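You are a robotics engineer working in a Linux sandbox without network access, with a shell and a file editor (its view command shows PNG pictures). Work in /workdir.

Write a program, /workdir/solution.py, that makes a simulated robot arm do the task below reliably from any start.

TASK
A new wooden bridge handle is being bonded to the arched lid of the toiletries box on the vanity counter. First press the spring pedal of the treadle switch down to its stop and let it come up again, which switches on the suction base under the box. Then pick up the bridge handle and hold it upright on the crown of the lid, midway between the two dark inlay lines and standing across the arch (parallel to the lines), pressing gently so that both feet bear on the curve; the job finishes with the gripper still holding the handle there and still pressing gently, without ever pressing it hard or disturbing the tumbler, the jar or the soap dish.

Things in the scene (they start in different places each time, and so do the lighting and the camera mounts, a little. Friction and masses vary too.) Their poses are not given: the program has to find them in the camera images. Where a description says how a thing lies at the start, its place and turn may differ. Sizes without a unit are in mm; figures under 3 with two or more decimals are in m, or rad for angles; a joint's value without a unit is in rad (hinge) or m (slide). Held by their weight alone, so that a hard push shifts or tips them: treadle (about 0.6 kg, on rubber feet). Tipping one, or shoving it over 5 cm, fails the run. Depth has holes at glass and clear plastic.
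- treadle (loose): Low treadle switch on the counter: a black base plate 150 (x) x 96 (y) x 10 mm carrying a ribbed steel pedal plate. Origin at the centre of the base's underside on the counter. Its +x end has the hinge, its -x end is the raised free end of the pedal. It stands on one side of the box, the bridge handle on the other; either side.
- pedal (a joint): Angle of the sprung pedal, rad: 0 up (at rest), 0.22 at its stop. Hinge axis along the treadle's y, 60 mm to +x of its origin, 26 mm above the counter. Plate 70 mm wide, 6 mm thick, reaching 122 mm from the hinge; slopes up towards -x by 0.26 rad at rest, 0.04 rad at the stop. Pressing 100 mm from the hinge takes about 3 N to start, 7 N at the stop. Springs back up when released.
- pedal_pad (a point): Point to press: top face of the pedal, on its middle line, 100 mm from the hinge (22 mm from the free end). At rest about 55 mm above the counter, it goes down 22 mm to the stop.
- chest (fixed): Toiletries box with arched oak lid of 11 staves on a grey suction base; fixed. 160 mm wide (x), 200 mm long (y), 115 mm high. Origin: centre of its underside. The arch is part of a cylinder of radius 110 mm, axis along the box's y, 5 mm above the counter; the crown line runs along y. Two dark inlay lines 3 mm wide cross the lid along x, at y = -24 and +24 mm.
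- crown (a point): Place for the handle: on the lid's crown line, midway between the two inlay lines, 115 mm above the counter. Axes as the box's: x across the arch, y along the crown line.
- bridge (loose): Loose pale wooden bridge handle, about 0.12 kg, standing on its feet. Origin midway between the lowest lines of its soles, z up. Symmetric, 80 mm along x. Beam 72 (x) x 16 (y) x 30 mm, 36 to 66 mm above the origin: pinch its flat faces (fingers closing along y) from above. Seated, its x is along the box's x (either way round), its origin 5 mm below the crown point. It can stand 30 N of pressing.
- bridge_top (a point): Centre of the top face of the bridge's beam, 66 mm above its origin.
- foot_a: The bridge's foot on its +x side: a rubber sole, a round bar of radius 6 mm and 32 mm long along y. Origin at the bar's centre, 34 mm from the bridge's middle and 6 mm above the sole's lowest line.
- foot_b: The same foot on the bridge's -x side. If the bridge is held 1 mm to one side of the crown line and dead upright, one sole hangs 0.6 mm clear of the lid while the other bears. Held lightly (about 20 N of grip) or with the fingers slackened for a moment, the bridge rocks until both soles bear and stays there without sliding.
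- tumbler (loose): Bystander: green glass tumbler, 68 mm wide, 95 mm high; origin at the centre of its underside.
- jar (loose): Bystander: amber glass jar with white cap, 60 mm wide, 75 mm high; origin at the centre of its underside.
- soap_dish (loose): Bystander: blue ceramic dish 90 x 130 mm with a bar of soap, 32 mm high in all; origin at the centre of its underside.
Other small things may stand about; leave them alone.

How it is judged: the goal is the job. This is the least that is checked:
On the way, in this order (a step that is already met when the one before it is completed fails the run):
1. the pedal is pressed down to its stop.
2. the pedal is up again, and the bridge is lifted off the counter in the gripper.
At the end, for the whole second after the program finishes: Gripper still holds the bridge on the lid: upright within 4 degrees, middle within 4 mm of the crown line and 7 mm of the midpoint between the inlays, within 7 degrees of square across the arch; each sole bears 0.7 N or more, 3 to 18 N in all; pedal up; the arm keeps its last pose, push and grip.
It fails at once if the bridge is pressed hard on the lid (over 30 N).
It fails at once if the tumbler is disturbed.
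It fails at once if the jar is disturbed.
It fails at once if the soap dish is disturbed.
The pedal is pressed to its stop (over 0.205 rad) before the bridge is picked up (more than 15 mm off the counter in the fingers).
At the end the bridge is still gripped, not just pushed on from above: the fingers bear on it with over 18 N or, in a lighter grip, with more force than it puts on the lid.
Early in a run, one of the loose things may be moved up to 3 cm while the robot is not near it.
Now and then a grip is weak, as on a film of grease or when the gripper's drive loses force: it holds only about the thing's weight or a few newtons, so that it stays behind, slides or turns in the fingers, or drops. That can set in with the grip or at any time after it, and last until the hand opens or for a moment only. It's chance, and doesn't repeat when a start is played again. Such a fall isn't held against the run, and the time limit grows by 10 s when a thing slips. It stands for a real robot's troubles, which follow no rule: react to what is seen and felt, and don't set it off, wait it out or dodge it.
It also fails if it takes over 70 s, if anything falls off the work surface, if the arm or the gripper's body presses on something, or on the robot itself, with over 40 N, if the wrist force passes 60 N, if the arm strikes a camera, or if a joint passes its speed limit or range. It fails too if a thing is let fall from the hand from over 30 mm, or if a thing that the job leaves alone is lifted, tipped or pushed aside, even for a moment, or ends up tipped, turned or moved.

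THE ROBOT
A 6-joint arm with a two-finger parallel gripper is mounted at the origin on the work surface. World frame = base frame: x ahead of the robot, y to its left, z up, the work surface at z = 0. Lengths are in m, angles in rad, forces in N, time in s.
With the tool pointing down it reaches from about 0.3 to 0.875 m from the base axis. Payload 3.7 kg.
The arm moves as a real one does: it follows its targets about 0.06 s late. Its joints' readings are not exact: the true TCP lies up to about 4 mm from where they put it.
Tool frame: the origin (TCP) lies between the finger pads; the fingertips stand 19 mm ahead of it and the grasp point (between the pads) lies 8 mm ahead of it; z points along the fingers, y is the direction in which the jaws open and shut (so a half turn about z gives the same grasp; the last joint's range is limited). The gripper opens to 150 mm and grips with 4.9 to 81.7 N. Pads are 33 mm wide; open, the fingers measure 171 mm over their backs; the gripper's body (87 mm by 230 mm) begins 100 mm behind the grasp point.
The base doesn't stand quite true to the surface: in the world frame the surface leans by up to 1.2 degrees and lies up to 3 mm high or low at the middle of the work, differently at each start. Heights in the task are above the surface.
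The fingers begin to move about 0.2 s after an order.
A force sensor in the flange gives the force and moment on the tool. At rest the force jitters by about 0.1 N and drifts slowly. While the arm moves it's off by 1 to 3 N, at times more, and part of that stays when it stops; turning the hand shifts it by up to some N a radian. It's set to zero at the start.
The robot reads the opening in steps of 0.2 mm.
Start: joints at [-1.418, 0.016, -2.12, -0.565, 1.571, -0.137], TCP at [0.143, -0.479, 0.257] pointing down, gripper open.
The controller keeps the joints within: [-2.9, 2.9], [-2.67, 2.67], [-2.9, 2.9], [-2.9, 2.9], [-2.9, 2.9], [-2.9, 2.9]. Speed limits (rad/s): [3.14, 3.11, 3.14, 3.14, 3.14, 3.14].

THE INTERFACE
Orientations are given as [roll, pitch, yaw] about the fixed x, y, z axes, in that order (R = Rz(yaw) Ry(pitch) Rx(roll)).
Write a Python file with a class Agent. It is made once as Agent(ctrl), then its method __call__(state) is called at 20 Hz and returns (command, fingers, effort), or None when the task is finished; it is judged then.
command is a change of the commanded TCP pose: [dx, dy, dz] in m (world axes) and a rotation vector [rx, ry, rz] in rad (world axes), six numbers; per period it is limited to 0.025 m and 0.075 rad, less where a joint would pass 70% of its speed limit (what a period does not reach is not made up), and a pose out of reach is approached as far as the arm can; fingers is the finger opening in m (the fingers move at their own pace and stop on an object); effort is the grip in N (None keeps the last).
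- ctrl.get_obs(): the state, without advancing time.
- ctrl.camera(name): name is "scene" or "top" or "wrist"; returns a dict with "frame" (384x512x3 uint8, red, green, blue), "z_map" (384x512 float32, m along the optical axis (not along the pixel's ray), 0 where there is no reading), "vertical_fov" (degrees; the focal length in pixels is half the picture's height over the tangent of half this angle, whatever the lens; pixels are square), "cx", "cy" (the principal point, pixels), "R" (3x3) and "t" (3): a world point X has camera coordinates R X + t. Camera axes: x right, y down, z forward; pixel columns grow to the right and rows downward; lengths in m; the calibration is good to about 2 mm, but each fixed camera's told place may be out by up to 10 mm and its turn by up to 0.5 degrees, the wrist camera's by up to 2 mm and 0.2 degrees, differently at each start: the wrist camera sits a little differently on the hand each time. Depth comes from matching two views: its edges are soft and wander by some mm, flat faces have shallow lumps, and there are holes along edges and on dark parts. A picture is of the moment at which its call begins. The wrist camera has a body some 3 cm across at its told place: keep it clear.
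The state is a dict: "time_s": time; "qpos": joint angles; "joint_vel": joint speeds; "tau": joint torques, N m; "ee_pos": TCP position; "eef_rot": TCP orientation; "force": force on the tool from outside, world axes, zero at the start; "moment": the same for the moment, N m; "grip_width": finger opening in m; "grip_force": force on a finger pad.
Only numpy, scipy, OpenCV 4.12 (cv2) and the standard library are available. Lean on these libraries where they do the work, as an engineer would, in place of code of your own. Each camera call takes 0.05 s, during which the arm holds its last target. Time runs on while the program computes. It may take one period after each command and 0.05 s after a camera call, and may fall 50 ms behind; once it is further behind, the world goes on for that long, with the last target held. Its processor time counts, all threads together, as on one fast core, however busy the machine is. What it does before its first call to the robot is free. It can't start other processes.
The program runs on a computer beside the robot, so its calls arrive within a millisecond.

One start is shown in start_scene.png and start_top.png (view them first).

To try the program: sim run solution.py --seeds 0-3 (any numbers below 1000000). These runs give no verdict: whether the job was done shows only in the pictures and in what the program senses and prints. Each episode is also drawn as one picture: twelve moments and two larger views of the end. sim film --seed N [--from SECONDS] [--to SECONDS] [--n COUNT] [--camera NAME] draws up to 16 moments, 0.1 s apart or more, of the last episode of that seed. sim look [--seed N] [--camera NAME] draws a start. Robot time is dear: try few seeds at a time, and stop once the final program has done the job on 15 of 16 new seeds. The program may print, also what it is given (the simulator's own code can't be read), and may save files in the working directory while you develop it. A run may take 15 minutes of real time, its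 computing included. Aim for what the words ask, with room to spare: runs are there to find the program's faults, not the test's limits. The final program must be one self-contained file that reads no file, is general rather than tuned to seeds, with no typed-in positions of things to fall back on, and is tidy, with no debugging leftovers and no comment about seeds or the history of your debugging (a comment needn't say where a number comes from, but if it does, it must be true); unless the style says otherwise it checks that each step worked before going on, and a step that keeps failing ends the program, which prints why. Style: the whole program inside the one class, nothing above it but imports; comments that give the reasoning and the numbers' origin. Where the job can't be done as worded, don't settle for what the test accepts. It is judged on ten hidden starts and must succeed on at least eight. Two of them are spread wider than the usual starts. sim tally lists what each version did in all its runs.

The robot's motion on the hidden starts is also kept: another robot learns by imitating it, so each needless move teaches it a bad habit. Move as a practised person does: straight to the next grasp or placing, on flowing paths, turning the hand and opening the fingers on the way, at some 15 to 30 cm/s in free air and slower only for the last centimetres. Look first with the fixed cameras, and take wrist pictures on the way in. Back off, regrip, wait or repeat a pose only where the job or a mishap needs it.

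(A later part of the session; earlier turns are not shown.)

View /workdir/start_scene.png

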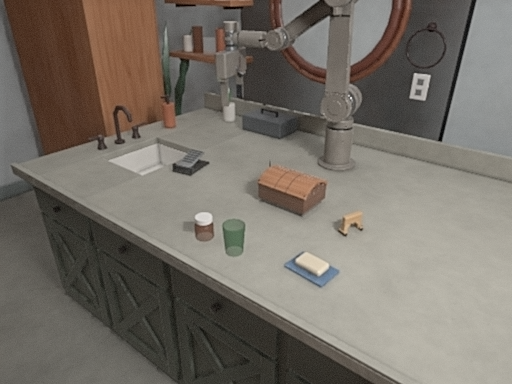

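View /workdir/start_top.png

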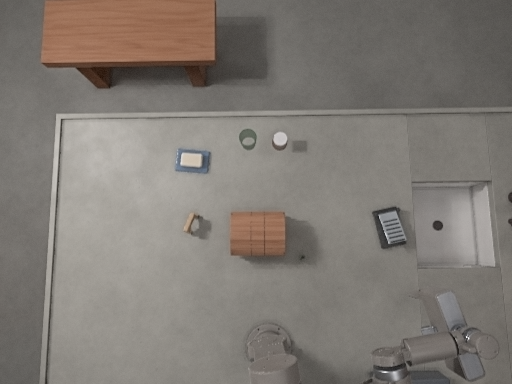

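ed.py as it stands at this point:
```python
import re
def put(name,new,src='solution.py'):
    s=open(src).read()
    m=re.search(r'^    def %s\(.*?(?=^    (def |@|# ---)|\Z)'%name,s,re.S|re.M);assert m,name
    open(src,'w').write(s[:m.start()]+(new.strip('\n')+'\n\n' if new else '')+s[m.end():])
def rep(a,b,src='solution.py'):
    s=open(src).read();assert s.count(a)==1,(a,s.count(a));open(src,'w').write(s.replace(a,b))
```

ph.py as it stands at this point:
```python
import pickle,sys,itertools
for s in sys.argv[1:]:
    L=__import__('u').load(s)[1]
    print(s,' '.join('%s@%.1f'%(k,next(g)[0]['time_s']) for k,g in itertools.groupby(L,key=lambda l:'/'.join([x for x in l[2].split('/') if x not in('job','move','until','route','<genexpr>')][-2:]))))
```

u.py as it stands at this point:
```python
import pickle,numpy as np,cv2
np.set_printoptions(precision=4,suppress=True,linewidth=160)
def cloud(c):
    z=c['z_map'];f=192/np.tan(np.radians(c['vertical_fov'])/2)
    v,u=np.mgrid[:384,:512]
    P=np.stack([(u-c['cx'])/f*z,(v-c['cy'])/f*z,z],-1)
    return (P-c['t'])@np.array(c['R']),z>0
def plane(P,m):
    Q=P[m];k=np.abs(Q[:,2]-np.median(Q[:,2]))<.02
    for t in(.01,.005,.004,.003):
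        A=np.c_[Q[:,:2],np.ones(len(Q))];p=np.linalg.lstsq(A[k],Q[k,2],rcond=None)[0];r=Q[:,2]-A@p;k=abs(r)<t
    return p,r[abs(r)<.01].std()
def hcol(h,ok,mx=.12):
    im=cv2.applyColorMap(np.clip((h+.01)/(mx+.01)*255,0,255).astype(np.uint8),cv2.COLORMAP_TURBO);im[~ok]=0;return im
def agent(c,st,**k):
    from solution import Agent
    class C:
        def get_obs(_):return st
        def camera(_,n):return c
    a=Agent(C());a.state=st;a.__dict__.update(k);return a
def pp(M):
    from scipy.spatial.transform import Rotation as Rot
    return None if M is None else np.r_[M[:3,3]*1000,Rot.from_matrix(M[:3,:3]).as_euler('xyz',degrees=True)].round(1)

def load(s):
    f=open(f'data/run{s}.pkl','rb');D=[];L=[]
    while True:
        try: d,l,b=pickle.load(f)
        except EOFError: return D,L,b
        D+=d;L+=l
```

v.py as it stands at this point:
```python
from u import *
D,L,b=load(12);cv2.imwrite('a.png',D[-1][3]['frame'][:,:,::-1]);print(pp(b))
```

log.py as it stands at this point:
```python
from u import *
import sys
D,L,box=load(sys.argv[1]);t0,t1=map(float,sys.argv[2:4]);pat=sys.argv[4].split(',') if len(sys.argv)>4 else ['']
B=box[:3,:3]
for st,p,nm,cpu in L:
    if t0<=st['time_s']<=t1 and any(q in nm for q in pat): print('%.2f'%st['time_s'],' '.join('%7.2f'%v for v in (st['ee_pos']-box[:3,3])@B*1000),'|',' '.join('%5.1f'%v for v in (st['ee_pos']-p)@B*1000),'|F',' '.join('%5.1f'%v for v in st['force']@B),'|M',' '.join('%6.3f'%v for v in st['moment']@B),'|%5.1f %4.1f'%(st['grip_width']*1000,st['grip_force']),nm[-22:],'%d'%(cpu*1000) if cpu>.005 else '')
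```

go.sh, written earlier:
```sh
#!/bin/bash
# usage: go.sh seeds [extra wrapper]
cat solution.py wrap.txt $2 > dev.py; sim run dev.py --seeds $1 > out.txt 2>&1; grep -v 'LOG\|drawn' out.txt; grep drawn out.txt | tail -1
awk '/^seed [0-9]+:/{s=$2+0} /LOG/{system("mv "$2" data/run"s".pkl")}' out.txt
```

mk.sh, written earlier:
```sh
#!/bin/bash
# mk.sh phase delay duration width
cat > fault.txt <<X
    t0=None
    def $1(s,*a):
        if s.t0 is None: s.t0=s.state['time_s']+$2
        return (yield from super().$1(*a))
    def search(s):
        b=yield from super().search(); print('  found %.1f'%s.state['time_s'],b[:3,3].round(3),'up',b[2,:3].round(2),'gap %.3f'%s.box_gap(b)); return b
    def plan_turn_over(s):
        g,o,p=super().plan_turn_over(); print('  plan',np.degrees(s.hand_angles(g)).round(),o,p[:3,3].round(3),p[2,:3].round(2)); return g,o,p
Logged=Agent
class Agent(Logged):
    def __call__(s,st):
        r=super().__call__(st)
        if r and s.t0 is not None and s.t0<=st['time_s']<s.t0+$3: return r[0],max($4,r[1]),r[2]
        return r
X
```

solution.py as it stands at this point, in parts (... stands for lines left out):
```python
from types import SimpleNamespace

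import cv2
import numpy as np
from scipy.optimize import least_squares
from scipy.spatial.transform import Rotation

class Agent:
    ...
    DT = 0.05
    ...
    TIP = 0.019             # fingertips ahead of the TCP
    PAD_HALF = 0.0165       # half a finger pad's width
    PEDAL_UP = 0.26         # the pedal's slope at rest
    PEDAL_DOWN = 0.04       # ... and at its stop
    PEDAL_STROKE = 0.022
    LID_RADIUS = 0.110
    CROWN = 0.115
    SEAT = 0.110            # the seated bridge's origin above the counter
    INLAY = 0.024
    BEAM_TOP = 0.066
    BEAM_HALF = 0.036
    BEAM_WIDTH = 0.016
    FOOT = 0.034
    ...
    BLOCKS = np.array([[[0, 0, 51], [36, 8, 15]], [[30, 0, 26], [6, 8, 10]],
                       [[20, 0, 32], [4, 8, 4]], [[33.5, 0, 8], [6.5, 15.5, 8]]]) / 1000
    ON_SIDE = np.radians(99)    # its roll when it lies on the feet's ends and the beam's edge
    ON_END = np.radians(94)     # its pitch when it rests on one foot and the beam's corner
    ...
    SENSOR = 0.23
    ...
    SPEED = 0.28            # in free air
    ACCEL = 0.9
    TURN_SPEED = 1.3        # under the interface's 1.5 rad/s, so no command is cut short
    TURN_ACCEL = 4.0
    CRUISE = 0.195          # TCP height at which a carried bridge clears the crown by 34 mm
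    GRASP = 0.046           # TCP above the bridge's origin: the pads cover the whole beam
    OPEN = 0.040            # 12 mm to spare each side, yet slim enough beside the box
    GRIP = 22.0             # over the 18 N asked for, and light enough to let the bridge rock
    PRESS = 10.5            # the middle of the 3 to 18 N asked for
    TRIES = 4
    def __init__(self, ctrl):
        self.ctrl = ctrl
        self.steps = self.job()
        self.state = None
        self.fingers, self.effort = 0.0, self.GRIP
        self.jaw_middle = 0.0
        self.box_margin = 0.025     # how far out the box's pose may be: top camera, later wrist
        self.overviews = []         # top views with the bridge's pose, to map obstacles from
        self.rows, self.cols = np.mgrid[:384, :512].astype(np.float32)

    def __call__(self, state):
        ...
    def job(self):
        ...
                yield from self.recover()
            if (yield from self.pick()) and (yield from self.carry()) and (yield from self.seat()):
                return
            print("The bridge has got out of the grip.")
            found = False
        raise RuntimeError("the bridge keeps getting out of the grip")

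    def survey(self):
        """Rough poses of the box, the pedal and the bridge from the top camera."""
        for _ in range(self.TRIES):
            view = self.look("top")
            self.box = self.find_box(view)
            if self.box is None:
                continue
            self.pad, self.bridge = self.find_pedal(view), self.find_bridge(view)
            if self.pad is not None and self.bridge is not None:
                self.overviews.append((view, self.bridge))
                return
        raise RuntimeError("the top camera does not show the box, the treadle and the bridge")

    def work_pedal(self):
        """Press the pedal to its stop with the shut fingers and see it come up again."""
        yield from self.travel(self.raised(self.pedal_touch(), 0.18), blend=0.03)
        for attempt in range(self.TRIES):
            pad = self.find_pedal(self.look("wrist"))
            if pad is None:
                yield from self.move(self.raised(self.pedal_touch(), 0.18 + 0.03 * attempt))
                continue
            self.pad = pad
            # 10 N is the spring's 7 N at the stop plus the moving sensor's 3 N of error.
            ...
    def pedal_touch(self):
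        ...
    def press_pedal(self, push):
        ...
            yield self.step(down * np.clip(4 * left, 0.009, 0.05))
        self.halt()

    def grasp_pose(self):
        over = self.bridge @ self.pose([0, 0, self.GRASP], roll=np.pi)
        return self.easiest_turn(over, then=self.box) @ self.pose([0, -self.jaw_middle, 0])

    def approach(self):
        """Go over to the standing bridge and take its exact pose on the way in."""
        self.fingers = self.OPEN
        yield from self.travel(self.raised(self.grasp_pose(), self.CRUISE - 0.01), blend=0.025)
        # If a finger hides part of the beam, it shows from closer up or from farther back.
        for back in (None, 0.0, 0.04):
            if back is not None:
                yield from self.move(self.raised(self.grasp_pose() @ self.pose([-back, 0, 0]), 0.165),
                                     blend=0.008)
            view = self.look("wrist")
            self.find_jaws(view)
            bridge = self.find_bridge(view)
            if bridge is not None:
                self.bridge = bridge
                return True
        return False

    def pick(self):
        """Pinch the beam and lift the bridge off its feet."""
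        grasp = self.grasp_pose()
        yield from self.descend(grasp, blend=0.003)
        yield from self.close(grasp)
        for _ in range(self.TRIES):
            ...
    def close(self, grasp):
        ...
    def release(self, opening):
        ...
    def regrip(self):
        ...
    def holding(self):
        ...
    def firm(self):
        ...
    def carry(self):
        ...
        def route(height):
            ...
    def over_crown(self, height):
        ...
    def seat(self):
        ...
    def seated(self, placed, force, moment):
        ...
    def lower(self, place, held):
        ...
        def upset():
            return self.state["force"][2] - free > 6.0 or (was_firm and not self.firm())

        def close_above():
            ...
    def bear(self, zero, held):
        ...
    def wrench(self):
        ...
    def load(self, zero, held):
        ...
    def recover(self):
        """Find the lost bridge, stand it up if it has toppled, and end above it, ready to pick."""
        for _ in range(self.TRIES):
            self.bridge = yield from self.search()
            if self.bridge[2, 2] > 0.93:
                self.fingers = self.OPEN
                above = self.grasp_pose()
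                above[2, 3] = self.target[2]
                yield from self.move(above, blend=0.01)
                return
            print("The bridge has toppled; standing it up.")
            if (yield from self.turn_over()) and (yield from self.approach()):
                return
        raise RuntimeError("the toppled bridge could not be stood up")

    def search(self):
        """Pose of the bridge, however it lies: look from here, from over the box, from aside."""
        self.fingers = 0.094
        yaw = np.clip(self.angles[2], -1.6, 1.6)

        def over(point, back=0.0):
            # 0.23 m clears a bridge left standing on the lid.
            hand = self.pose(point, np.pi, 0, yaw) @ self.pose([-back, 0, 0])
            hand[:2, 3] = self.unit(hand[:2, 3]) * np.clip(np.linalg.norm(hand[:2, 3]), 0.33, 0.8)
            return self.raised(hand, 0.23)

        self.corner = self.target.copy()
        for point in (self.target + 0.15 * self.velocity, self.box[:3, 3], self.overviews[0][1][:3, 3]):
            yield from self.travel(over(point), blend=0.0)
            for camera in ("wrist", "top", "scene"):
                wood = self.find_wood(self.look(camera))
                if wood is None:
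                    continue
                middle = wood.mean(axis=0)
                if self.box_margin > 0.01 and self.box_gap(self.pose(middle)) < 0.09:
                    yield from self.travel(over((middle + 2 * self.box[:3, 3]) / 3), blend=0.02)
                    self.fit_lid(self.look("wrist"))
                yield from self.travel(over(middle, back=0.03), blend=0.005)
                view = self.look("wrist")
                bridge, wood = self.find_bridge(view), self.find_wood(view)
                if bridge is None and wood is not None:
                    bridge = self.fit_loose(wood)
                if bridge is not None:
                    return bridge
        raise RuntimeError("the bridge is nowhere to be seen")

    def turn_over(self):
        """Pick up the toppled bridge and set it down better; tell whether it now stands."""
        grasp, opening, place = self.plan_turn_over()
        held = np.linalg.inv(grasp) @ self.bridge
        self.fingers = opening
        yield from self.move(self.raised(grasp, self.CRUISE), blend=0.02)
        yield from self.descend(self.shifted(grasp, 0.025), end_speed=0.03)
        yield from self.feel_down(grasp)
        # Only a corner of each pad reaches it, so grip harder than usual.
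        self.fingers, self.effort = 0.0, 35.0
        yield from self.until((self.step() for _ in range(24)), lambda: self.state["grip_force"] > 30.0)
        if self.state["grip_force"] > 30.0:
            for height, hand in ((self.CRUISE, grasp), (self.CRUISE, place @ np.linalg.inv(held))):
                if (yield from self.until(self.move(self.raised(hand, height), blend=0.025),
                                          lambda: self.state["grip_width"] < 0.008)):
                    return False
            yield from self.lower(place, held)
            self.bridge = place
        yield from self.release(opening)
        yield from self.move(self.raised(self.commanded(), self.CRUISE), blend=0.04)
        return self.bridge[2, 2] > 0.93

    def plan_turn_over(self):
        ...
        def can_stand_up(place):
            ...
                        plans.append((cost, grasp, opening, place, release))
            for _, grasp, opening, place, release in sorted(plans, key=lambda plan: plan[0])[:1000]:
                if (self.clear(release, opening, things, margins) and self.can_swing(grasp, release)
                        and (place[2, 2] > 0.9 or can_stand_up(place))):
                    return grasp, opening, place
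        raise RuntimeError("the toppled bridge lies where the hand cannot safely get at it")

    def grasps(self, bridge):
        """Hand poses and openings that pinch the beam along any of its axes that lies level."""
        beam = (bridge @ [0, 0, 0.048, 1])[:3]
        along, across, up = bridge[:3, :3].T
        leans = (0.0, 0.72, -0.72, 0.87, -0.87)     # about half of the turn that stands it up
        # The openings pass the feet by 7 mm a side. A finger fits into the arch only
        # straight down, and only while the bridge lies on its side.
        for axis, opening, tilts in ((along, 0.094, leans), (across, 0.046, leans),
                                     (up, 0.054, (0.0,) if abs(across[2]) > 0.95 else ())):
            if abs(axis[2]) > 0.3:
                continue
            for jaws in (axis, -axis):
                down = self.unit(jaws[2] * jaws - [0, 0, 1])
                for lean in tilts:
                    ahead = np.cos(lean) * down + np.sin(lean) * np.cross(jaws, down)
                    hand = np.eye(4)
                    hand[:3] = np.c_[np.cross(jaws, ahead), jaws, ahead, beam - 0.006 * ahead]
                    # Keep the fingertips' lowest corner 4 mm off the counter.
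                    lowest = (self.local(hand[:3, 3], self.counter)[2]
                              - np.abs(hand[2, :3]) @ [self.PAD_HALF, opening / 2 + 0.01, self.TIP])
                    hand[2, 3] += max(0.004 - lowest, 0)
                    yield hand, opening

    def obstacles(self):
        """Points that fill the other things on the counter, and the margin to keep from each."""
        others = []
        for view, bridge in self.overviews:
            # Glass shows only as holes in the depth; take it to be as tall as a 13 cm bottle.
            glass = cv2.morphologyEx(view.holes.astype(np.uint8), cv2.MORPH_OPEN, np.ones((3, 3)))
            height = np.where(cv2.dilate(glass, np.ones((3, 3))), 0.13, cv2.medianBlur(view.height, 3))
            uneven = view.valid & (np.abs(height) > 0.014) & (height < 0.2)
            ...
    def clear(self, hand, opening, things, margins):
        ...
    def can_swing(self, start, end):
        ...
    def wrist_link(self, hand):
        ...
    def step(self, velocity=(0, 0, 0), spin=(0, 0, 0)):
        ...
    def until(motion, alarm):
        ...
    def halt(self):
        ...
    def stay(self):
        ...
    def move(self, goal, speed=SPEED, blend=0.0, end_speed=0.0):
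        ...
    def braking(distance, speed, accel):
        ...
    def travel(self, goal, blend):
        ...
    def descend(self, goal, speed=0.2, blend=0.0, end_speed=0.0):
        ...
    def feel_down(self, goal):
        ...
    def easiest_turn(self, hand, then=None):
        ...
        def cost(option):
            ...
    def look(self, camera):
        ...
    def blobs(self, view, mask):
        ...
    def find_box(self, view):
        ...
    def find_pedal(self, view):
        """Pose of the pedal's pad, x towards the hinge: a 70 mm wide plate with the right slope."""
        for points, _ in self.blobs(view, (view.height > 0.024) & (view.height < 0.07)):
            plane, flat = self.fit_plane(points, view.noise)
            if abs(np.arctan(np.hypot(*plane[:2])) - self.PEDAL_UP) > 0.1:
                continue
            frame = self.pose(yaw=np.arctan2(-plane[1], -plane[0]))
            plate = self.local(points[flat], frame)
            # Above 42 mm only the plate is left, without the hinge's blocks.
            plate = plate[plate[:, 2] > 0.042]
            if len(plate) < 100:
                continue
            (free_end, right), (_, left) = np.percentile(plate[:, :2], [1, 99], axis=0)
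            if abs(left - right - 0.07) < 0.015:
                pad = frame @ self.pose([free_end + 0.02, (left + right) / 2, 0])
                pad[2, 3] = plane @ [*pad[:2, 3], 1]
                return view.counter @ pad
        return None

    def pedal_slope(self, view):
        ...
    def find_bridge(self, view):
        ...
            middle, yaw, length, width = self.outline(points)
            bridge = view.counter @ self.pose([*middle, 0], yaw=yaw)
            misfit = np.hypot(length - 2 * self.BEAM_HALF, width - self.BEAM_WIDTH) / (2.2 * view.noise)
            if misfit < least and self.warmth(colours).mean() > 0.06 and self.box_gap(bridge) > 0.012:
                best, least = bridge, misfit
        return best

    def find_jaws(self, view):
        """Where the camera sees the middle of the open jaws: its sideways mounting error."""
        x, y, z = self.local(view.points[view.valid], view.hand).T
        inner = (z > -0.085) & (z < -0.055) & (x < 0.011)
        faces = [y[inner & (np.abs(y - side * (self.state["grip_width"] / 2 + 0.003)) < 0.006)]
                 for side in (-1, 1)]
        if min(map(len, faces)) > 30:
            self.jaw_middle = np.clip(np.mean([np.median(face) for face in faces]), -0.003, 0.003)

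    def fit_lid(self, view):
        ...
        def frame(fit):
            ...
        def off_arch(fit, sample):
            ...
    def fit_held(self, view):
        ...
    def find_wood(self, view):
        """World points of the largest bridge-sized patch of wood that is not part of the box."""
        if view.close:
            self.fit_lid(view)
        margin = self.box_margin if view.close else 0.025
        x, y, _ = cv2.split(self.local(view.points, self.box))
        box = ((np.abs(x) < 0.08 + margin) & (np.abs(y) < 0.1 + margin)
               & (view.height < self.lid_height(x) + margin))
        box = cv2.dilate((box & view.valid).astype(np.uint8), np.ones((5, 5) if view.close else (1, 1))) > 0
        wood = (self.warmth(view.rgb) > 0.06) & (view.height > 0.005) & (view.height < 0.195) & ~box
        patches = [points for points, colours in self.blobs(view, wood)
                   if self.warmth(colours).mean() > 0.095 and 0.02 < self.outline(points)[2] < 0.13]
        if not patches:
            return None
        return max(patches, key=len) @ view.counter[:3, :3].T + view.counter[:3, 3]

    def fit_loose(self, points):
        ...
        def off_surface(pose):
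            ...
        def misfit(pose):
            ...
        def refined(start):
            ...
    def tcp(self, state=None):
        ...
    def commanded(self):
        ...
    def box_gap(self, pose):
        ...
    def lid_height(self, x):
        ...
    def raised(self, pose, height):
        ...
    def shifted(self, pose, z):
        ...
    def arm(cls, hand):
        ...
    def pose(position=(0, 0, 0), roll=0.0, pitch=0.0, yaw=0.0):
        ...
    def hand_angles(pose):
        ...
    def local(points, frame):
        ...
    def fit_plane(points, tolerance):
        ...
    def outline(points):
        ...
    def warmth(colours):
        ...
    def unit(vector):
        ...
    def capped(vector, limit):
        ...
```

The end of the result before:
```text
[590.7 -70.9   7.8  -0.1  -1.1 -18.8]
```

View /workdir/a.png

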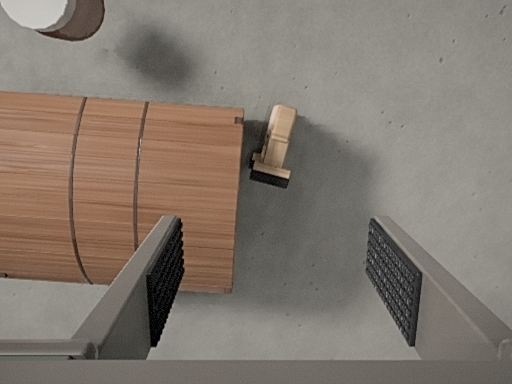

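```bash
cd /workdir; cat > e6.py <<'E'
from ed import *
put('grasps','''
    def grasps(self, bridge):
        """Hand poses and openings that pinch the bridge along any of its axes that lies level."""
        along, across, up = bridge[:3, :3].T
        leans = (0.0, 0.72, -0.72, 0.87, -0.87)     # about half of the turn that stands it up
        # Closing axis, x and z of the spot on the bridge, opening (7 mm spare a side), leans.
        kinds = [(along, 0.0, 0.048, 0.094, leans), (across, 0.0, 0.048, 0.046, leans)]
        if abs(across[2]) > 0.95:       # on its side: one finger in the arch, or from sole to top
            kinds += [(up, 0.0, 0.048, 0.054, [0.0])] + [(up, x, 0.033, 0.08, [0.0]) for x in (-0.026, 0.026)]
        if abs(along[2]) > 0.95:        # on end: from sole to top
            kinds += [(up, 0.0, 0.033, 0.086, [0.0])]
        for axis, x, z, opening, tilts in kinds:
            if abs(axis[2]) > 0.3:
                continue
            spot = (bridge @ [x, 0, z, 1])[:3]
            for jaws, lean in product((axis, -axis), tilts):
                down = self.unit(jaws[2] * jaws - [0, 0, 1])
                ahead = np.cos(lean) * down + np.sin(lean) * np.cross(jaws, down)
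                hand = np.eye(4)
                hand[:3] = np.c_[np.cross(jaws, ahead), jaws, ahead, spot - 0.006 * ahead]
                # Keep the fingertips' lowest corner 4 mm off the counter.
                lowest = (self.local(hand[:3, 3], self.counter)[2]
                          - np.abs(hand[2, :3]) @ [self.PAD_HALF, opening / 2 + 0.01, self.TIP])
                hand[2, 3] += max(0.004 - lowest, 0)
                yield hand, opening
''')
rep("from types import","from itertools import product\nfrom types import")
rep("            yield from self.lower(place, held)\n","            yield from self.descend(self.shifted(release, 0.04), end_speed=0.08)\n            yield from self.lower(place, held)\n")
rep('''            for height, hand in ((self.CRUISE, grasp), (self.CRUISE, place @ np.linalg.inv(held))):
                if (yield from self.until(self.move(self.raised(hand, height), blend=0.025),''','''            for hand in (grasp, release):
                if (yield from self.until(self.move(self.raised(hand, self.CRUISE), blend=0.025),''')
rep("        held = np.linalg.inv(grasp) @ self.bridge\n","        held = np.linalg.inv(grasp) @ self.bridge\n        release = place @ np.linalg.inv(held)\n")
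E
python3 e6.py; ./go.sh 12 fault.txt; ./mk.sh close 0.0 1.3 0.0165; ./go.sh 14 fault.txt;  ./mk.sh bear 0.1 0.6 0.0165; ./go.sh 15 fault.txt; ./mk.sh lower 0.0 0.6 0.0165; ./go.sh 16 fault.txt;./mk.sh carry 1.0 0.5 0.0165; ./go.sh 17 fault.txt; python3 ph.py 12 14 15 16 17
```

```text
seed 12: ran (13.05 s, 0.3 s of it while the program computed)
  peaks (forces smoothed over 0.04 s; joint_speed as a share of its limit): {'wrist_N': 17.71, 'joint_speed': 0.57}
  printed:
    The grip weakened on the way.
    The bridge has got out of the grip.
      found 11.4 [ 0.565 -0.191  0.05 ] up [-1.   -0.   -0.07] gap 0.022
    The bridge has toppled; standing it up.
    Stopped at 11.4 s: the toppled bridge lies where the hand cannot safely get at it
1 run
seed 12 drawn, picture: /workdir/pics/film_30_12.png
seed 14: ran (15.45 s)
  peaks (forces smoothed over 0.04 s; joint_speed as a share of its limit): {'wrist_N': 19.71, 'joint_speed': 0.56}
  printed:
    The grip is weak; setting the bridge down to grip it anew.
    Done: -0.4 mm across, +0.4 mm along, tilt 0.2 deg, turn -0.0 deg, soles 3.9 N and 6.2 N.
1 run
seed 14 drawn, picture: /workdir/pics/film_31_14.png
seed 15: ran (14.85 s)
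  peaks (forces smoothed over 0.04 s; joint_speed as a share of its limit): {'wrist_N': 20.61, 'joint_speed': 0.57}
  printed:
    The bridge is not seated firmly; setting it again.
    Done: +0.5 mm across, -0.4 mm along, tilt 0.3 deg, turn +0.0 deg, soles 5.5 N and 5.7 N.
1 run
seed 15 drawn, picture: /workdir/pics/film_32_15.png
seed 16: ran (15.8 s)
  peaks (forces smoothed over 0.04 s; joint_speed as a share of its limit): {'wrist_N': 21.31, 'joint_speed': 0.57}
  printed:
    The bridge is not seated firmly; setting it again.
    Done: -0.1 mm across, +0.3 mm along, tilt 0.0 deg, turn -0.0 deg, soles 4.3 N and 6.0 N.
1 run
seed 16 drawn, picture: /workdir/pics/film_33_16.png
seed 17: ran (18.61 s, 0.21 s of it while the program computed)
  peaks (forces smoothed over 0.04 s; joint_speed as a share of its limit): {'wrist_N': 19.44, 'joint_speed': 0.58}
  printed:
    The grip weakened on the way.
    The bridge has got out of the grip.
      found 12.1 [0.519 0.112 0.11 ] up [0.33 0.05 0.94] gap 0.000
    Done: -0.2 mm across, -0.9 mm along, tilt 0.1 deg, turn -0.0 deg, soles 5.3 N and 4.3 N.
1 run
seed 17 drawn, picture: /workdir/pics/film_34_17.png
12 work_pedal/travel@0.0 press_pedal/descend@3.1 work_pedal/press_pedal@3.8 work_pedal@5.1 approach/travel@5.7 pick/descend@7.5 pick/close@8.3 pick@8.7 carry/carry@8.9 search/travel@10.1 @11.4
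14 work_pedal/travel@0.0 press_pedal/descend@1.5 work_pedal/press_pedal@2.2 work_pedal@3.2 approach/travel@3.8 pick/descend@6.5 close/close@7.3 pick@8.2 pick/feel_down@8.2 regrip/release@8.4 close/close@8.7 pick@9.1 carry@9.3 seat/lower@11.3 seat/bear@12.8 seat@14.1 @14.2
15 work_pedal/travel@0.0 press_pedal/descend@1.4 work_pedal/press_pedal@2.1 work_pedal@3.4 approach/travel@3.9 approach@5.8 pick/descend@6.2 pick/close@6.9 pick@7.3 carry@7.5 seat/lower@8.9 bear/bear@10.2 seat@10.6 regrip/release@10.7 regrip/close@10.9 seat@11.3 seat/lower@11.6 bear/bear@12.8 seat@13.4 @13.6
16 work_pedal/travel@0.0 press_pedal/descend@3.2 work_pedal/press_pedal@3.9 work_pedal@5.0 approach/travel@5.6 pick/descend@8.0 pick/close@8.8 pick@9.2 carry@9.5 lower/lower@10.9 seat@11.3 regrip/release@11.4 seat/regrip@11.7 regrip/close@12.1 seat@12.4 lower/lower@12.6 seat/bear@13.7 seat@14.4 @14.5
17 work_pedal/travel@0.0 press_pedal/descend@1.4 work_pedal/press_pedal@2.0 work_pedal@3.2 approach/travel@3.8 pick/descend@6.2 pick/close@7.0 pick@7.5 carry/carry@7.7 seat/lower@9.0 search/travel@11.1 recover@12.1 pick/descend@12.8 pick/close@13.4 pick@13.8 carry/carry@14.0 seat/lower@14.5 seat/bear@16.0 seat@17.2 @17.3
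```

```bash
cd /workdir; cat > v.py <<'E'
from u import *
D,L,b=load(12)
a=agent(D[0][3],D[0][2]);a.survey()
c=agent(D[-1][3],D[-1][2],box=b,overviews=a.overviews,box_margin=.004,target=L[-1][1],angles=np.array([0,0,-.3]))
v=c.look('wrist');c.bridge=c.fit_loose(c.find_wood(v));print(pp(np.linalg.inv(c.box)@c.bridge))
T,m=c.obstacles()
for h,o in c.grasps(c.bridge):
    k=m<.01;P=c.local(T[k],h);print(pp(h),o,c.wrist_link(h) is not None,c.clear(h,o,T[k],m[k]),c.clear(h,o,T[~k],m[~k]),(abs(P-[0,0,-.04])-[.0165,o/2+.012,.059]).max(1).min())
E
python3 v.py; python3 log.py 17 8.6 11.3 | cut -c1-130 | awk 'NR%2'
```

```text
[  15.1 -121.9   41.8 -177.5   84.7  171.8]
[ 606.5 -214.9   52.6 -179.8    0.   150.5] 0.046 False False False -0.005323190970163809
[ 609.9 -216.9   51.2 -179.8  -41.3  150.3] 0.046 False False False -0.0050872942483761625
[ 603.1 -213.    51.2 -179.8   41.3  150.6] 0.046 False False False -0.012753639024372546
[ 610.5 -217.2   50.5 -179.8  -49.8  150.3] 0.046 False False False -0.005087294248376183
[ 602.5 -212.6   50.5 -179.8   49.8  150.7] 0.046 False False False -0.013699377383344497
[ 606.5 -214.9   52.6  179.8    0.   -29.5] 0.046 True False True -0.005323190970163809
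[ 603.1 -213.    51.2  179.8  -41.3  -29.4] 0.046 True False False -0.012753639024372546
[ 609.9 -216.9   51.2  179.8   41.3  -29.7] 0.046 True False True -0.0050872942483761625
[ 602.5 -212.6   50.5  179.8  -49.8  -29.3] 0.046 False False False -0.013699377383344497
[ 610.5 -217.2   50.5  179.8   49.8  -29.7] 0.046 False False False -0.005087294248376183
[ 593.9 -207.8   53.7 -175.8    0.    60.5] 0.086 True False True 0.0021450525793686205
[ 593.9 -207.8   53.7  175.8    0.  -119.5] 0.086 True False True 0.0021450525793686205
8.60  -97.80  107.44  191.37 | -18.2  21.5   2.9 |F  -1.0  -2.8  -1.3 |M  0.018 -0.078 -0.053 | 15.8 22.0 carry/carry/until 
8.70  -79.70   85.91  191.17 | -18.1  21.4   2.9 |F  -1.5  -0.1  -2.1 |M  0.047 -0.064 -0.047 | 15.8 22.0 carry/carry/until 
8.80  -61.67   64.46  191.01 | -17.6  20.8   2.9 |F  -3.0  -0.4  -1.8 |M  0.052 -0.080 -0.060 | 15.8 22.0 carry/carry/until 
8.90  -44.10   43.56  190.87 | -13.9  16.5   2.9 |F  -3.0  -1.6   0.1 |M -0.003 -0.144 -0.059 | 15.8 22.0 carry/carry/until 
9.00  -29.86   26.42  190.97 | -12.9  11.8  -1.3 |F  -3.1  -6.7  -0.8 |M -0.704  0.375 -0.022 | 16.5  0.9 seat/lower/until 30
9.15  -18.90   15.02  194.13 | -14.4  10.3   2.2 |F  -4.3  -1.3   0.5 |M  0.185  0.142 -0.060 | 16.5  0.1 seat/lower/until 
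9.25   -3.87    5.31  195.86 |  -5.7   5.7   4.3 |F  -0.4  -2.3   0.7 |M  0.031 -0.235 -0.065 | 16.5  0.0 seat/lower/until 
9.35    3.35   -0.64  194.42 |   0.4   0.7   3.9 |F  -0.6  -2.9   0.0 |M -0.014 -0.200 -0.057 | 16.5  0.0 seat/lower/until 
9.45    2.93   -1.68  191.81 |   0.0  -0.4   2.5 |F  -2.2  -1.9   0.1 |M  0.078 -0.121 -0.056 | 12.6  0.0 seat/lower 
9.55    2.48   -1.76  190.31 |  -0.5  -0.5   2.0 |F  -2.2  -2.1   0.5 |M  0.059 -0.110 -0.056 |  2.0  0.0 seat/lower 
9.65    2.75   -1.75  189.34 |  -0.3  -0.5   1.7 |F  -2.0  -2.5   0.3 |M  0.080 -0.111 -0.056 |  0.4  0.0 seat/lower 
9.75    3.03   -1.71  188.56 |  -0.1  -0.5   1.3 |F  -1.9  -2.1   0.0 |M  0.090 -0.108 -0.046 |  0.4  0.0 seat/lower 
9.85    3.16   -1.69  188.04 |   0.0  -0.6   1.2 |F  -1.8  -2.1   0.4 |M  0.065 -0.118 -0.050 |  0.4  0.0 seat/lower 
9.95    3.23   -1.69  187.64 |   0.1  -0.6   1.2 |F  -2.3  -2.6   0.7 |M  0.067 -0.125 -0.058 |  0.4  0.0 seat/lower 
10.05    3.23   -1.67  187.22 |   0.2  -0.6   1.2 |F  -1.9  -2.2   1.0 |M  0.058 -0.112 -0.047 |  0.4  0.0 seat/lower 
10.15    3.20   -1.68  186.79 |   0.2  -0.6   1.2 |F  -2.2  -2.0   0.8 |M  0.077 -0.116 -0.056 |  0.4  0.0 seat/lower 
10.25    3.18   -1.66  186.37 |   0.2  -0.6   1.1 |F  -1.9  -2.1   0.7 |M  0.071 -0.113 -0.061 |  0.4  0.0 seat/lower 
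10.35    3.15   -1.56  185.97 |   0.2  -0.5   1.1 |F  -2.5  -2.1   1.1 |M  0.035 -0.117 -0.051 |  0.4  0.0 seat/lower 
10.45    3.13   -1.52  185.57 |   0.2  -0.5   1.2 |F  -1.9  -2.2   0.5 |M  0.066 -0.096 -0.034 |  0.4  0.0 seat/lower 
10.55    3.10   -1.52  185.16 |   0.2  -0.5   1.1 |F  -1.7  -2.6   0.9 |M  0.068 -0.104 -0.037 |  0.4  0.0 seat/lower 
10.65    3.10   -1.53  184.76 |   0.2  -0.5   1.1 |F  -1.9  -2.5   0.7 |M  0.083 -0.108 -0.062 |  0.4  0.0 seat/lower 
10.75    3.09   -1.53  184.37 |   0.2  -0.5   1.1 |F  -1.9  -2.3   0.8 |M  0.063 -0.103 -0.048 |  0.4  0.0 seat/lower 
10.85    3.09   -1.53  183.97 |   0.2  -0.5   1.1 |F  -2.0  -2.5   0.6 |M  0.072 -0.113 -0.048 |  0.4  0.0 seat/lower 
10.95    3.06   -1.55  183.55 |   0.1  -0.5   1.1 |F  -2.2  -2.5   0.7 |M  0.073 -0.106 -0.043 |  0.4  0.0 seat/lower 
11.05    3.06   -1.54  183.15 |   0.1  -0.5  -1.3 |F  -1.9  -2.3   0.6 |M  0.062 -0.105 -0.053 |  0.4  0.0 rch/search/travel/move 
11.20    3.21   -1.88  184.11 |   0.2  -1.0 -11.6 |F  -1.2  -2.0  -1.0 |M  0.056 -0.142 -0.043 |  0.4  0.0 rch/search/travel/move 
11.30    1.41   -1.52  192.89 |  -1.7  -0.9 -20.5 |F  -1.2  -1.8  -2.3 |M  0.133 -0.040 -0.028 |  0.4  0.0 rch/search/travel/move
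```

```bash
cd /workdir; cat > e7.py <<'E'
from ed import *
rep('''x and z of the spot on the bridge''','''spot on the bridge''')
rep("[(along, 0.0, 0.048, 0.094, leans), (across, 0.0, 0.048, 0.046, leans)]","[(along, beam, 0.094, leans), (across, beam, 0.046, leans)]")
rep("        # Closing axis,","        beam = (0, 0, 0.048)\n        # Closing axis,")
rep("[(up, 0.0, 0.048, 0.054, [0.0])] + [(up, x, 0.033, 0.08, [0.0]) for","[(up, beam, 0.054, [0])] + [(up, (x, 0, 0.033), 0.08, [0]) for")
rep("[(up, 0.0, 0.033, 0.086, [0.0])]","[(up, (0, y, 0.033), 0.086, [0]) for y in (0, -0.01, 0.01)]")
rep("# on end: from sole to top","# on end: from sole to top, off centre if the box is close")
rep("for axis, x, z, opening, tilts in kinds","for axis, spot, opening, tilts in kinds")
rep("bridge @ [x, 0, z, 1]","bridge @ [*spot, 1]")
rep('''return self.state["force"][2] - free > 6.0 or (was_firm and not self.firm())''','''return (self.state["force"][2] - free > 6.0 or self.firm() != was_firm
                    or self.state["grip_width"] < self.BEAM_WIDTH - 0.004)''')
put('approach','''
    def approach(self):
        """Go over to the standing bridge and take its exact pose on the way in."""
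        self.fingers = self.OPEN
        rough = self.grasp_pose()
        # If a finger hides part of the beam, it shows on the way down, or else from farther back.
        for way in (self.travel(self.raised(rough, self.CRUISE - 0.01), blend=0.025),
                    self.descend(self.raised(rough, 0.14), blend=0.02),
                    self.move(self.raised(rough @ self.pose([-0.04, 0, 0]), 0.165), blend=0.005)):
            yield from way
            view = self.look("wrist")
            self.find_jaws(view)
            bridge = self.find_bridge(view)
            if bridge is not None:
                self.bridge = bridge
                return self.room_to_pinch(view)
        return False
''')
rep('''    def find_jaws(''','''    def room_to_pinch(self, view):
        """Whether the open fingers, 10.5 mm thick, pass the lid's edge with 3 mm to spare."""
        x, y, z = self.local(view.points[view.valid & (view.height > 0.075) & (view.height < 0.125)],
                             self.grasp_pose()).T
        in_the_way = (np.abs(x) < self.PAD_HALF + 0.003) & (np.abs(y) < self.OPEN / 2 + 0.0135) & (z < -0.025)
        return in_the_way.sum() < 40

    def find_jaws(''')
rep('''            self.bridge = yield from self.search()
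            if self.bridge[2, 2] > 0.93:''','''            self.bridge, view = yield from self.search()
            if self.bridge[2, 2] > 0.87 and self.room_to_pinch(view):''')
rep("The bridge has toppled; standing it up.","The bridge cannot be pinched as it is; setting it up in the open.")
rep('''"""Pose of the bridge, however it lies: look from here, from over the box, from aside."""''','''"""Pose of the bridge, however it lies, and the view that shows it. The arm hides part
        of the counter, so look from here, then from over the box, then from aside."""''')
put('survey','''
    def survey(self):
        """Rough poses of the box, the pedal and the bridge from the fixed cameras."""
        for camera in ("top", "top", "scene", "top", "scene"):
            view = self.look(camera)
            if self.box is None:
                self.box = self.find_box(view)
            if self.box is None:
                continue
            if self.pad is None:
                self.pad = self.find_pedal(view)
            if self.bridge is None:
                self.bridge = self.find_bridge(view)
            if self.pad is not None and self.bridge is not None:
                self.overviews.append((view if camera == "top" else self.look("top"), self.bridge))
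                return
        raise RuntimeError("the fixed cameras do not show the box, the treadle and the bridge")
''')
rep("        self.jaw_middle = 0.0\n","        self.box = self.pad = self.bridge = None\n        self.jaw_middle = 0.0       # where the wrist camera sees the middle of the jaws\n")
rep('''        for points, _ in self.blobs(view, (view.height > 0.024) & (view.height < 0.07)):
''','''        x, y, _ = cv2.split(self.local(view.points, self.box))
        low = (view.height < 0.07) & ((np.abs(x) > 0.09) | (np.abs(y) > 0.11))
        # The second, higher cut parts the plate from a soap dish that stands against it.
        for points, _ in (blob for cut in (0.024, 0.038) for blob in self.blobs(view, low & (view.height > cut))):
''')
E
python3 e7.py; cat > v.py <<'E'
from u import *
def ld(s):
    return load(s)
for s in range(0,18):
  D,L,b=ld(s);a=agent(D[0][3],D[0][2]);a.survey();o=[]
  for fn,n,st,c,k in D:
    if fn=='search':break
    g=agent(c,st,box=a.box,angles=np.array([0,0,st['eef_rot'][2]]));v=g.look(n)
    if n=='top' or fn=='approach':
      r=[(np.hypot(g.outline(p)[2]-.072,g.outline(p)[3]-.016)/(2.2*v.noise),g.warmth(c_).mean()) for p,c_ in g.blobs(v,abs(v.height-.066)<v.noise+.002)];o.append('%s %.2f w%.2f'%(n,*min(r)))
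      g.bridge=g.find_bridge(v)
      if n=='wrist' and g.bridge is not None:g.box=b;o.append('room %d gap %.0f'%(g.room_to_pinch(v),1000*g.box_gap(g.bridge)))
  pad=D[3][4]['pad'];print(s,'pad err',(pp(a.pad)-pp(pad))[[0,1,5]].round(),'box',pp(b)[[0,1,5]],(pp(a.box)-pp(b))[[0,1,5]].round(),*o)
for i in range(8):
    d=pickle.load(open(f'data/s{i}.pkl','rb'));a=agent(d['top'],d['st']);a.survey();g=agent(d['scene'],d['st'],box=a.box);v=g.look('scene')
    print([None if x is None else (pp(x)-pp(y))[[0,1,5]].round().tolist() for x,y in((g.find_box(v),a.box),(g.find_pedal(v),a.pad),(g.find_bridge(v),a.bridge))])
E
python3 v.py
```

```bash
cd /workdir; sed -n 1,345p solution.py; awk 'length>112' solution.py; wc -l solution.py
```

```text
0 pad err [7. 2. 8.] box [570.2 -68.4 -28. ] [ 5.  2. -3.] top 0.26 w0.15 top 0.29 w0.14
1 pad err [-10.  13.  -1.] box [457.8  76.   25.4] [-10.  14.   1.] top 0.51 w0.15 top 0.35 w0.15
2 pad err [6. 1. 9.] box [549.1  67.3 -23.9] [6. 2. 2.] top 0.28 w0.18 top 0.44 w0.18
3 pad err [-1. -9.  4.] box [439.    5.6   4.3] [-2. -8. -1.] top 0.25 w0.14 top 0.13 w0.13
4 pad err [-4.  5.  6.] box [638.1  -5.6 -24.3] [-8.  7.  0.] top 0.18 w0.15 top 0.20 w0.15 wrist 0.37 w0.17 room 1 gap 310
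5 pad err [-7.  3.  1.] box [567.4 -41.4 -12.7] [-6.  1.  0.] top 0.36 w0.14 top 0.31 w0.14 wrist 8.08 w0.17 wrist 0.29 w0.17 room 1 gap 352
6 pad err [-3. -1. -4.] box [535.   76.2  -7.5] [-5. -0.  0.] top 0.23 w0.14 top 0.08 w0.14 wrist 0.41 w0.19 room 1 gap 189
7 pad err [-2. -1.  4.] box [502.5 -77.6 -16. ] [ 2. -0.  1.] top 0.19 w0.17 top 0.27 w0.17 wrist 0.17 w0.20 room 0 gap 145
8 pad err [-2. -4. -6.] box [558.5 -17.9  16. ] [-3. -8.  1.] top 0.32 w0.16 top 0.63 w0.17 wrist 2.99 w0.20 wrist 0.50 w0.20 room 1 gap 265
9 pad err [8. 6. 2.] box [613.6 -27.9  15.6] [8. 4. 2.] top 0.31 w0.16 top 0.36 w0.17 wrist 0.33 w0.19 room 1 gap 189
10 pad err [-3.  5. -6.] box [513.6 -87.7 -20.4] [-4.  4. -0.] top 0.39 w0.15 top 0.38 w0.15 wrist 0.50 w0.19 room 1 gap 147
11 pad err [-8.  3. -7.] box [607.1 -18.4 -27.4] [-12.   2.   1.] top 0.64 w0.17 top 0.47 w0.15 wrist 1.08 w0.20 wrist 0.59 w0.20 room 1 gap 268
12 pad err [-2.  8.  1.] box [590.7 -70.9 -18.8] [-5.  9. -1.] top 0.27 w0.16 top 0.41 w0.17 wrist 0.42 w0.21 room 0 gap 81
13 pad err [12.  8.  4.] box [544.5 -68.4 -14.1] [11. 10. -0.] top 0.23 w0.14 top 0.21 w0.14 wrist 0.34 w0.18 room 1 gap 89
14 pad err [-3.  9.  1.] box [660.9  40.3  20.3] [-4. 10.  1.] top 0.18 w0.14 top 0.26 w0.13 wrist 0.31 w0.16 room 1 gap 350
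15 pad err [-1.  3.  4.] box [510.6  -0.5 -26.5] [-5.  5. -3.] top 0.49 w0.12 top 0.47 w0.12 wrist 8.15 w0.16 wrist 0.62 w0.16 room 0 gap 153
16 pad err [-11.  -8.   5.] box [628.7 -92.   -9.1] [-9. -8.  3.] top 0.10 w0.15 top 0.35 w0.16 wrist 0.43 w0.19 room 1 gap 144
17 pad err [-13.   9.   2.] box [550.6  83.4  -8. ] [-15.  12.   0.] top 0.11 w0.13 top 0.16 w0.13 wrist 0.58 w0.19 room 1 gap 119
[[-11.0, -7.0, 10.0], [-22.0, -2.0, -14.0], None]
[[25.0, -19.0, -0.0], [6.0, -19.0, -3.0], [12.0, -25.0, 7.0]]
[[-4.0, -3.0, 7.0], [-16.0, 5.0, -13.0], [-15.0, -0.0, 3.0]]
[[15.0, 4.0, 6.0], [3.0, 6.0, -4.0], [4.0, 3.0, -5.0]]
[[5.0, -17.0, 6.0], [-8.0, -10.0, -10.0], [-3.0, -14.0, 17.0]]
[None, None, [2.0, -8.0, 5.0]]
[[24.0, -4.0, 8.0], [11.0, -1.0, -4.0], [11.0, -0.0, -2.0]]
[[-0.0, 4.0, 9.0], [-14.0, 10.0, -6.0], [-8.0, 13.0, 4.0]]
```

```text
from itertools import product
from types import SimpleNamespace

import cv2
import numpy as np
from scipy.optimize import least_squares
from scipy.spatial.transform import Rotation


class Agent:
    """Press the treadle, pick up the bridge handle and hold it seated on the lid.

    The top camera gives rough poses, wrist pictures on the way in give exact ones, and
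    the force sensor ends both presses. The job is a generator that yields one command
    per period. Poses are 4x4 matrices in the world frame; units are m, rad, N and s.
    """

    DT = 0.05

    # Sizes from the task description.
    TIP = 0.019             # fingertips ahead of the TCP
    PAD_HALF = 0.0165       # half a finger pad's width
    PEDAL_UP = 0.26         # the pedal's slope at rest
    PEDAL_DOWN = 0.04       # ... and at its stop
    PEDAL_STROKE = 0.022
    LID_RADIUS = 0.110
    CROWN = 0.115
    SEAT = 0.110            # the seated bridge's origin above the counter
    INLAY = 0.024
    BEAM_TOP = 0.066
    BEAM_HALF = 0.036
    BEAM_WIDTH = 0.016
    FOOT = 0.034

    # The bridge as blocks (centre, half size), mirrored in x: the beam from the description;
    # leg, haunch and foot as they show in pictures.
    BLOCKS = np.array([[[0, 0, 51], [36, 8, 15]], [[30, 0, 26], [6, 8, 10]],
                       [[20, 0, 32], [4, 8, 4]], [[33.5, 0, 8], [6.5, 15.5, 8]]]) / 1000
    ON_SIDE = np.radians(99)    # its roll when it lies on the feet's ends and the beam's edge
    ON_END = np.radians(94)     # its pitch when it rests on one foot and the beam's corner

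    # The force sensor's place behind the TCP, measured as moment over side force in contact.
    SENSOR = 0.23

    # Choices.
    SPEED = 0.28            # in free air
    ACCEL = 0.9
    TURN_SPEED = 1.3        # under the interface's 1.5 rad/s, so no command is cut short
    TURN_ACCEL = 4.0
    CRUISE = 0.195          # TCP height at which a carried bridge clears the crown by 34 mm
    GRASP = 0.046           # TCP above the bridge's origin: the pads cover the whole beam
    OPEN = 0.040            # 12 mm to spare each side, yet slim enough beside the box
    GRIP = 22.0             # over the 18 N asked for, and light enough to let the bridge rock
    PRESS = 10.5            # the middle of the 3 to 18 N asked for
    TRIES = 4

    def __init__(self, ctrl):
        self.ctrl = ctrl
        self.steps = self.job()
        self.state = None
        self.fingers, self.effort = 0.0, self.GRIP
        self.box = self.pad = self.bridge = None
        self.jaw_middle = 0.0       # where the wrist camera sees the middle of the jaws
        self.box_margin = 0.025     # how far out the box's pose may be: top camera, later wrist
        self.overviews = []         # top views with the bridge's pose, to map obstacles from
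        self.rows, self.cols = np.mgrid[:384, :512].astype(np.float32)

    def __call__(self, state):
        if self.state is None:
            start = self.tcp(state)
            self.target, self.angles = start[:3, 3], self.hand_angles(start)
            self.halt()
        self.state = state
        before = self.commanded()
        try:
            next(self.steps)
        except StopIteration:
            return None
        except RuntimeError as reason:
            print(f"Stopped at {state['time_s']:.1f} s: {reason}")
            return None
        after = self.commanded()
        turn = Rotation.from_matrix(after[:3, :3] @ before[:3, :3].T).as_rotvec()
        return np.r_[after[:3, 3] - before[:3, 3], turn], self.fingers, self.effort

    # ------------------------------------------------------------------ the job

    def job(self):
        self.survey()
        yield from self.work_pedal()
        found = yield from self.approach()
        for _ in range(self.TRIES):
            if not found:
                yield from self.recover()
            if (yield from self.pick()) and (yield from self.carry()) and (yield from self.seat()):
                return
            print("The bridge has got out of the grip.")
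            found = False
        raise RuntimeError("the bridge keeps getting out of the grip")

    def survey(self):
        """Rough poses of the box, the pedal and the bridge from the fixed cameras."""
        for camera in ("top", "top", "scene", "top", "scene"):
            view = self.look(camera)
            if self.box is None:
                self.box = self.find_box(view)
            if self.box is None:
                continue
            if self.pad is None:
                self.pad = self.find_pedal(view)
            if self.bridge is None:
                self.bridge = self.find_bridge(view)
            if self.pad is not None and self.bridge is not None:
                self.overviews.append((view if camera == "top" else self.look("top"), self.bridge))
                return
        raise RuntimeError("the fixed cameras do not show the box, the treadle and the bridge")

    def work_pedal(self):
        """Press the pedal to its stop with the shut fingers and see it come up again."""
        yield from self.travel(self.raised(self.pedal_touch(), 0.18), blend=0.03)
        for attempt in range(self.TRIES):
            pad = self.find_pedal(self.look("wrist"))
            if pad is None:
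                yield from self.move(self.raised(self.pedal_touch(), 0.18 + 0.03 * attempt))
                continue
            self.pad = pad
            # 10 N is the spring's 7 N at the stop plus the moving sensor's 3 N of error.
            yield from self.press_pedal(10.0 + 3.0 * attempt)
            pressed = self.pedal_slope(self.look("wrist")) < self.PEDAL_DOWN + 0.012
            # The bridge may have been moved since the survey, and the arm is now clear of it.
            view = self.look("top")
            bridge = self.find_bridge(view)
            if bridge is not None:
                self.bridge = bridge
                self.overviews.append((view, bridge))
            yield from self.move(self.raised(self.pedal_touch(), self.CRUISE - 0.01), blend=0.05)
            if abs(self.pedal_slope(self.look("wrist")) - self.PEDAL_UP) > 0.04:
                raise RuntimeError("the pedal has not come up again")
            if pressed:
                return
            print("The pedal did not reach its stop; pressing again.")
        raise RuntimeError("the pedal could not be found and pressed to its stop")

    def pedal_touch(self):
        """Hand pose at first touch. The pedal slopes, so the fingertips' edge goes on the pad."""
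        return self.easiest_turn(self.pad @ self.pose([self.PAD_HALF, 0, self.TIP], roll=np.pi))

    def press_pedal(self, push):
        touch = self.pedal_touch()
        yield from self.descend(self.shifted(touch, 0.003), end_speed=0.05)
        zero = self.state["force"][2]
        # The pad swings about the hinge: following the chord keeps the fingers from dragging it.
        lean = (self.PEDAL_UP + self.PEDAL_DOWN) / 2
        down = self.pad[:3, :3] @ [-np.sin(lean), 0, -np.cos(lean)]
        while self.state["force"][2] - zero < push:
            left = self.state["ee_pos"][2] - (touch[2, 3] - self.PEDAL_STROKE)
            if touch[2, 3] - self.target[2] > self.PEDAL_STROKE + 0.012:
                break
            yield self.step(down * np.clip(4 * left, 0.009, 0.05))
        self.halt()

    def grasp_pose(self):
        over = self.bridge @ self.pose([0, 0, self.GRASP], roll=np.pi)
        return self.easiest_turn(over, then=self.box) @ self.pose([0, -self.jaw_middle, 0])

    def approach(self):
        """Go over to the standing bridge and take its exact pose on the way in."""
        self.fingers = self.OPEN
        rough = self.grasp_pose()
        # If a finger hides part of the beam, it shows on the way down, or else from farther back.
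        for way in (self.travel(self.raised(rough, self.CRUISE - 0.01), blend=0.025),
                    self.descend(self.raised(rough, 0.14), blend=0.02),
                    self.move(self.raised(rough @ self.pose([-0.04, 0, 0]), 0.165), blend=0.005)):
            yield from way
            view = self.look("wrist")
            self.find_jaws(view)
            bridge = self.find_bridge(view)
            if bridge is not None:
                self.bridge = bridge
                return self.room_to_pinch(view)
        return False

    def pick(self):
        """Pinch the beam and lift the bridge off its feet."""
        grasp = self.grasp_pose()
        yield from self.descend(grasp, blend=0.003)
        yield from self.close(grasp)
        for _ in range(self.TRIES):
            # Look once it is some 2 cm up, where a bridge that is sliding out has not far to fall.
            clear = self.state["ee_pos"][2] + 0.015
            yield from self.until(self.move(self.shifted(self.commanded(), 0.1), speed=0.2),
                                  lambda: not self.firm() or self.state["ee_pos"][2] > clear)
            held = self.fit_held(self.look("wrist"))
            if held is None:
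                return False
            if self.firm() and held[2, 3] < self.GRASP + 0.008 and abs(held[0, 2]) < 0.1:
                return True
            print("The grip is weak; setting the bridge down to grip it anew.")
            self.halt()
            yield from self.feel_down(self.shifted(grasp, max(held[2, 3] - self.GRASP, 0)))
            if not (yield from self.regrip()):
                return False
            grasp = self.commanded()
        raise RuntimeError("the gripper does not hold the bridge")

    def close(self, grasp):
        """Shut the fingers; the hand covers its last millimetres in the 0.2 s before they start."""
        self.fingers, self.effort = 0.0, self.GRIP
        yield from self.move(grasp)
        for _ in range(16):
            if self.firm():
                break
            yield self.step()

    def release(self, opening):
        self.fingers = opening
        for _ in range(20):
            yield self.step()
            if self.state["grip_width"] > opening - 0.004:
                return
        raise RuntimeError("the fingers do not open")

    def regrip(self):
        """Let go of the bridge where it stands, square the hand to it and grip it again."""
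        yield from self.release(self.OPEN - 0.01)
        view = self.look("wrist")
        held = self.fit_held(view)
        if held is None:
            return False
        grasp = view.hand @ held @ self.pose([0, self.jaw_middle, self.GRASP], roll=np.pi)
        yield from self.move(grasp, speed=0.1, blend=0.002)
        yield from self.close(grasp)
        return self.holding()

    def holding(self):
        return abs(self.state["grip_width"] - self.BEAM_WIDTH) < 0.004

    def firm(self):
        return self.holding() and self.state["grip_force"] > 0.85 * self.GRIP

    def carry(self):
        """Bring the lifted bridge over the crown."""
        def route(height):
            if self.local(self.target, self.box)[2] < height - 0.04:
                yield from self.move(self.raised(self.commanded(), height), blend=0.04)
            yield from self.travel(self.over_crown(height), blend=0.025)

        self.corner = self.target.copy()
        if (yield from self.until(route(self.CRUISE), lambda: not self.firm())):
            # Slid to the very fingertips it would hang 39 mm lower, and strike the lid.
            print("The grip weakened on the way.")
            self.corner = self.target.copy() + [0, 0, 0.015]
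            yield from self.until(route(self.CRUISE + 0.015), lambda: not self.holding())
        return self.holding()

    def over_crown(self, height):
        return self.easiest_turn(self.box @ self.pose([0, 0, height], roll=np.pi))

    def seat(self):
        """Stand the bridge on the crown, load both soles and check the result in a picture."""
        view = self.look("wrist")
        for _ in range(self.TRIES + 1):
            held = self.fit_held(view)
            if held is None:
                return False
            if not self.fit_lid(view):
                yield from self.move(self.over_crown(self.CRUISE + 0.015))
                view = self.look("wrist")
                continue
            zero = yield from self.lower(self.box @ self.pose([0, 0, self.SEAT]), held)
            bearing = zero is not None and (yield from self.bear(zero, held))
            view = self.look("wrist")
            held = self.fit_held(view)
            if held is None:
                return False
            self.fit_lid(view)
            placed = np.linalg.inv(self.box) @ view.hand @ held
            yield self.step()
            if bearing and self.seated(placed, *self.load(zero, held)):
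                return True
            print("The bridge is not seated firmly; setting it again.")
            if placed[2, 3] < self.SEAT + 0.003:
                # It stands on the lid, so the hand can open, which cures a weak grip.
                if not (yield from self.regrip()):
                    return False
                yield from self.move(self.shifted(self.commanded(), 0.008))
                view = self.look("wrist")
        raise RuntimeError("the bridge could not be seated on the crown")

    def seated(self, placed, force, moment):
        """The last check: within about 60 % of the job's 4 and 7 mm and 4 and 7 degrees."""
        across, along = placed[:2, 3] * 1000
        tilt, turn = np.degrees(np.arcsin([np.hypot(*placed[:2, 2]), placed[1, 0]]))
        soles = force[2] / 2 + np.array([-0.5, 0.5]) * moment[1] / self.FOOT
        good = (self.firm() and abs(across) < 2.5 and abs(along) < 4 and tilt < 2.5 and abs(turn) < 4
                and abs(force[2] - self.PRESS) < 3 and soles.min() > 2)
        if good:
            print(f"Done: {across:+.1f} mm across, {along:+.1f} mm along, tilt {tilt:.1f} deg, "
                  f"turn {turn:+.1f} deg, soles {soles[0]:.1f} N and {soles[1]:.1f} N.")
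        return good

    def lower(self, place, held):
        """Lower the held bridge onto the place until it touches.

        Returns the sensor's reading just before the touch, or None if the bridge has
        moved in the grip, so that it touched too early or not at all.
        """
        goal = max((place @ self.pose(yaw=yaw) @ np.linalg.inv(held) for yaw in (0, np.pi)),
                   key=lambda hand: np.trace(hand[:3, :3].T @ self.commanded()[:3, :3]))
        was_firm, free = self.firm(), self.state["force"][2]

        def upset():
            return (self.state["force"][2] - free > 6.0 or self.firm() != was_firm
                    or self.state["grip_width"] < self.BEAM_WIDTH - 0.004)

        def close_above():
            return self.state["ee_pos"][2] + 0.1 * self.velocity[2] < goal[2, 3] + 0.001

        yield from self.until(self.descend(self.shifted(goal, 0.004), speed=0.08, end_speed=0.01),
                              lambda: upset() or close_above())
        readings, zero = [self.wrench()], None
        while zero is None and not upset() and len(readings) < 80:
            # The arm stands a millimetre or two off its target, so steer by where it really is.
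            gap = goal[:3, 3] - self.state["ee_pos"]
            if gap[2] > 0.003:
                break
            yield self.step([*self.capped(2 * gap[:2], 0.003), np.clip(3 * (gap[2] + 0.001), -0.012, -0.004)])
            before = np.median(readings[-7:], axis=0)
            readings.append(self.wrench())
            if gap[2] > -0.002 and readings[-1][2] - before[2] > 1.5:
                zero = before
        self.halt()
        if zero is None and upset():
            self.stay()
            yield from self.move(self.shifted(self.commanded(), 0.002))
        return zero

    def bear(self, zero, held):
        """Give way to side force and rocking moment while the push builds up.

        With no moment about the point between the soles, they share the push equally.
        The contact is some 10 to 25 N/mm stiff; the gains take out under half of an error
        per period, which the arm's 0.06 s of lag allows.
        """
        touch, recent = self.state["ee_pos"][2], []
                        cost = (5 * np.linalg.norm(release[:3, 3] - grasp[:3, 3]) - release[:3, 1] @ grasp[:3, 1]
        ends = [np.r_[pose[:2, 3], self.CRUISE, self.hand_angles(pose) + [np.pi, 0, 0]] for pose in (start, end)]
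            return abs(yaw - self.angles[2]) * 0.5 + onward + 0.5 * abs(last_joint) + 10 * (abs(last_joint) > 2.6)
        for points, _ in (blob for cut in (0.024, 0.038) for blob in self.blobs(view, low & (view.height > cut))):
            return (np.linalg.norm(np.maximum(beyond, 0), axis=2) + np.minimum(beyond.max(axis=2), 0)).min(axis=1)
968 solution.py
```

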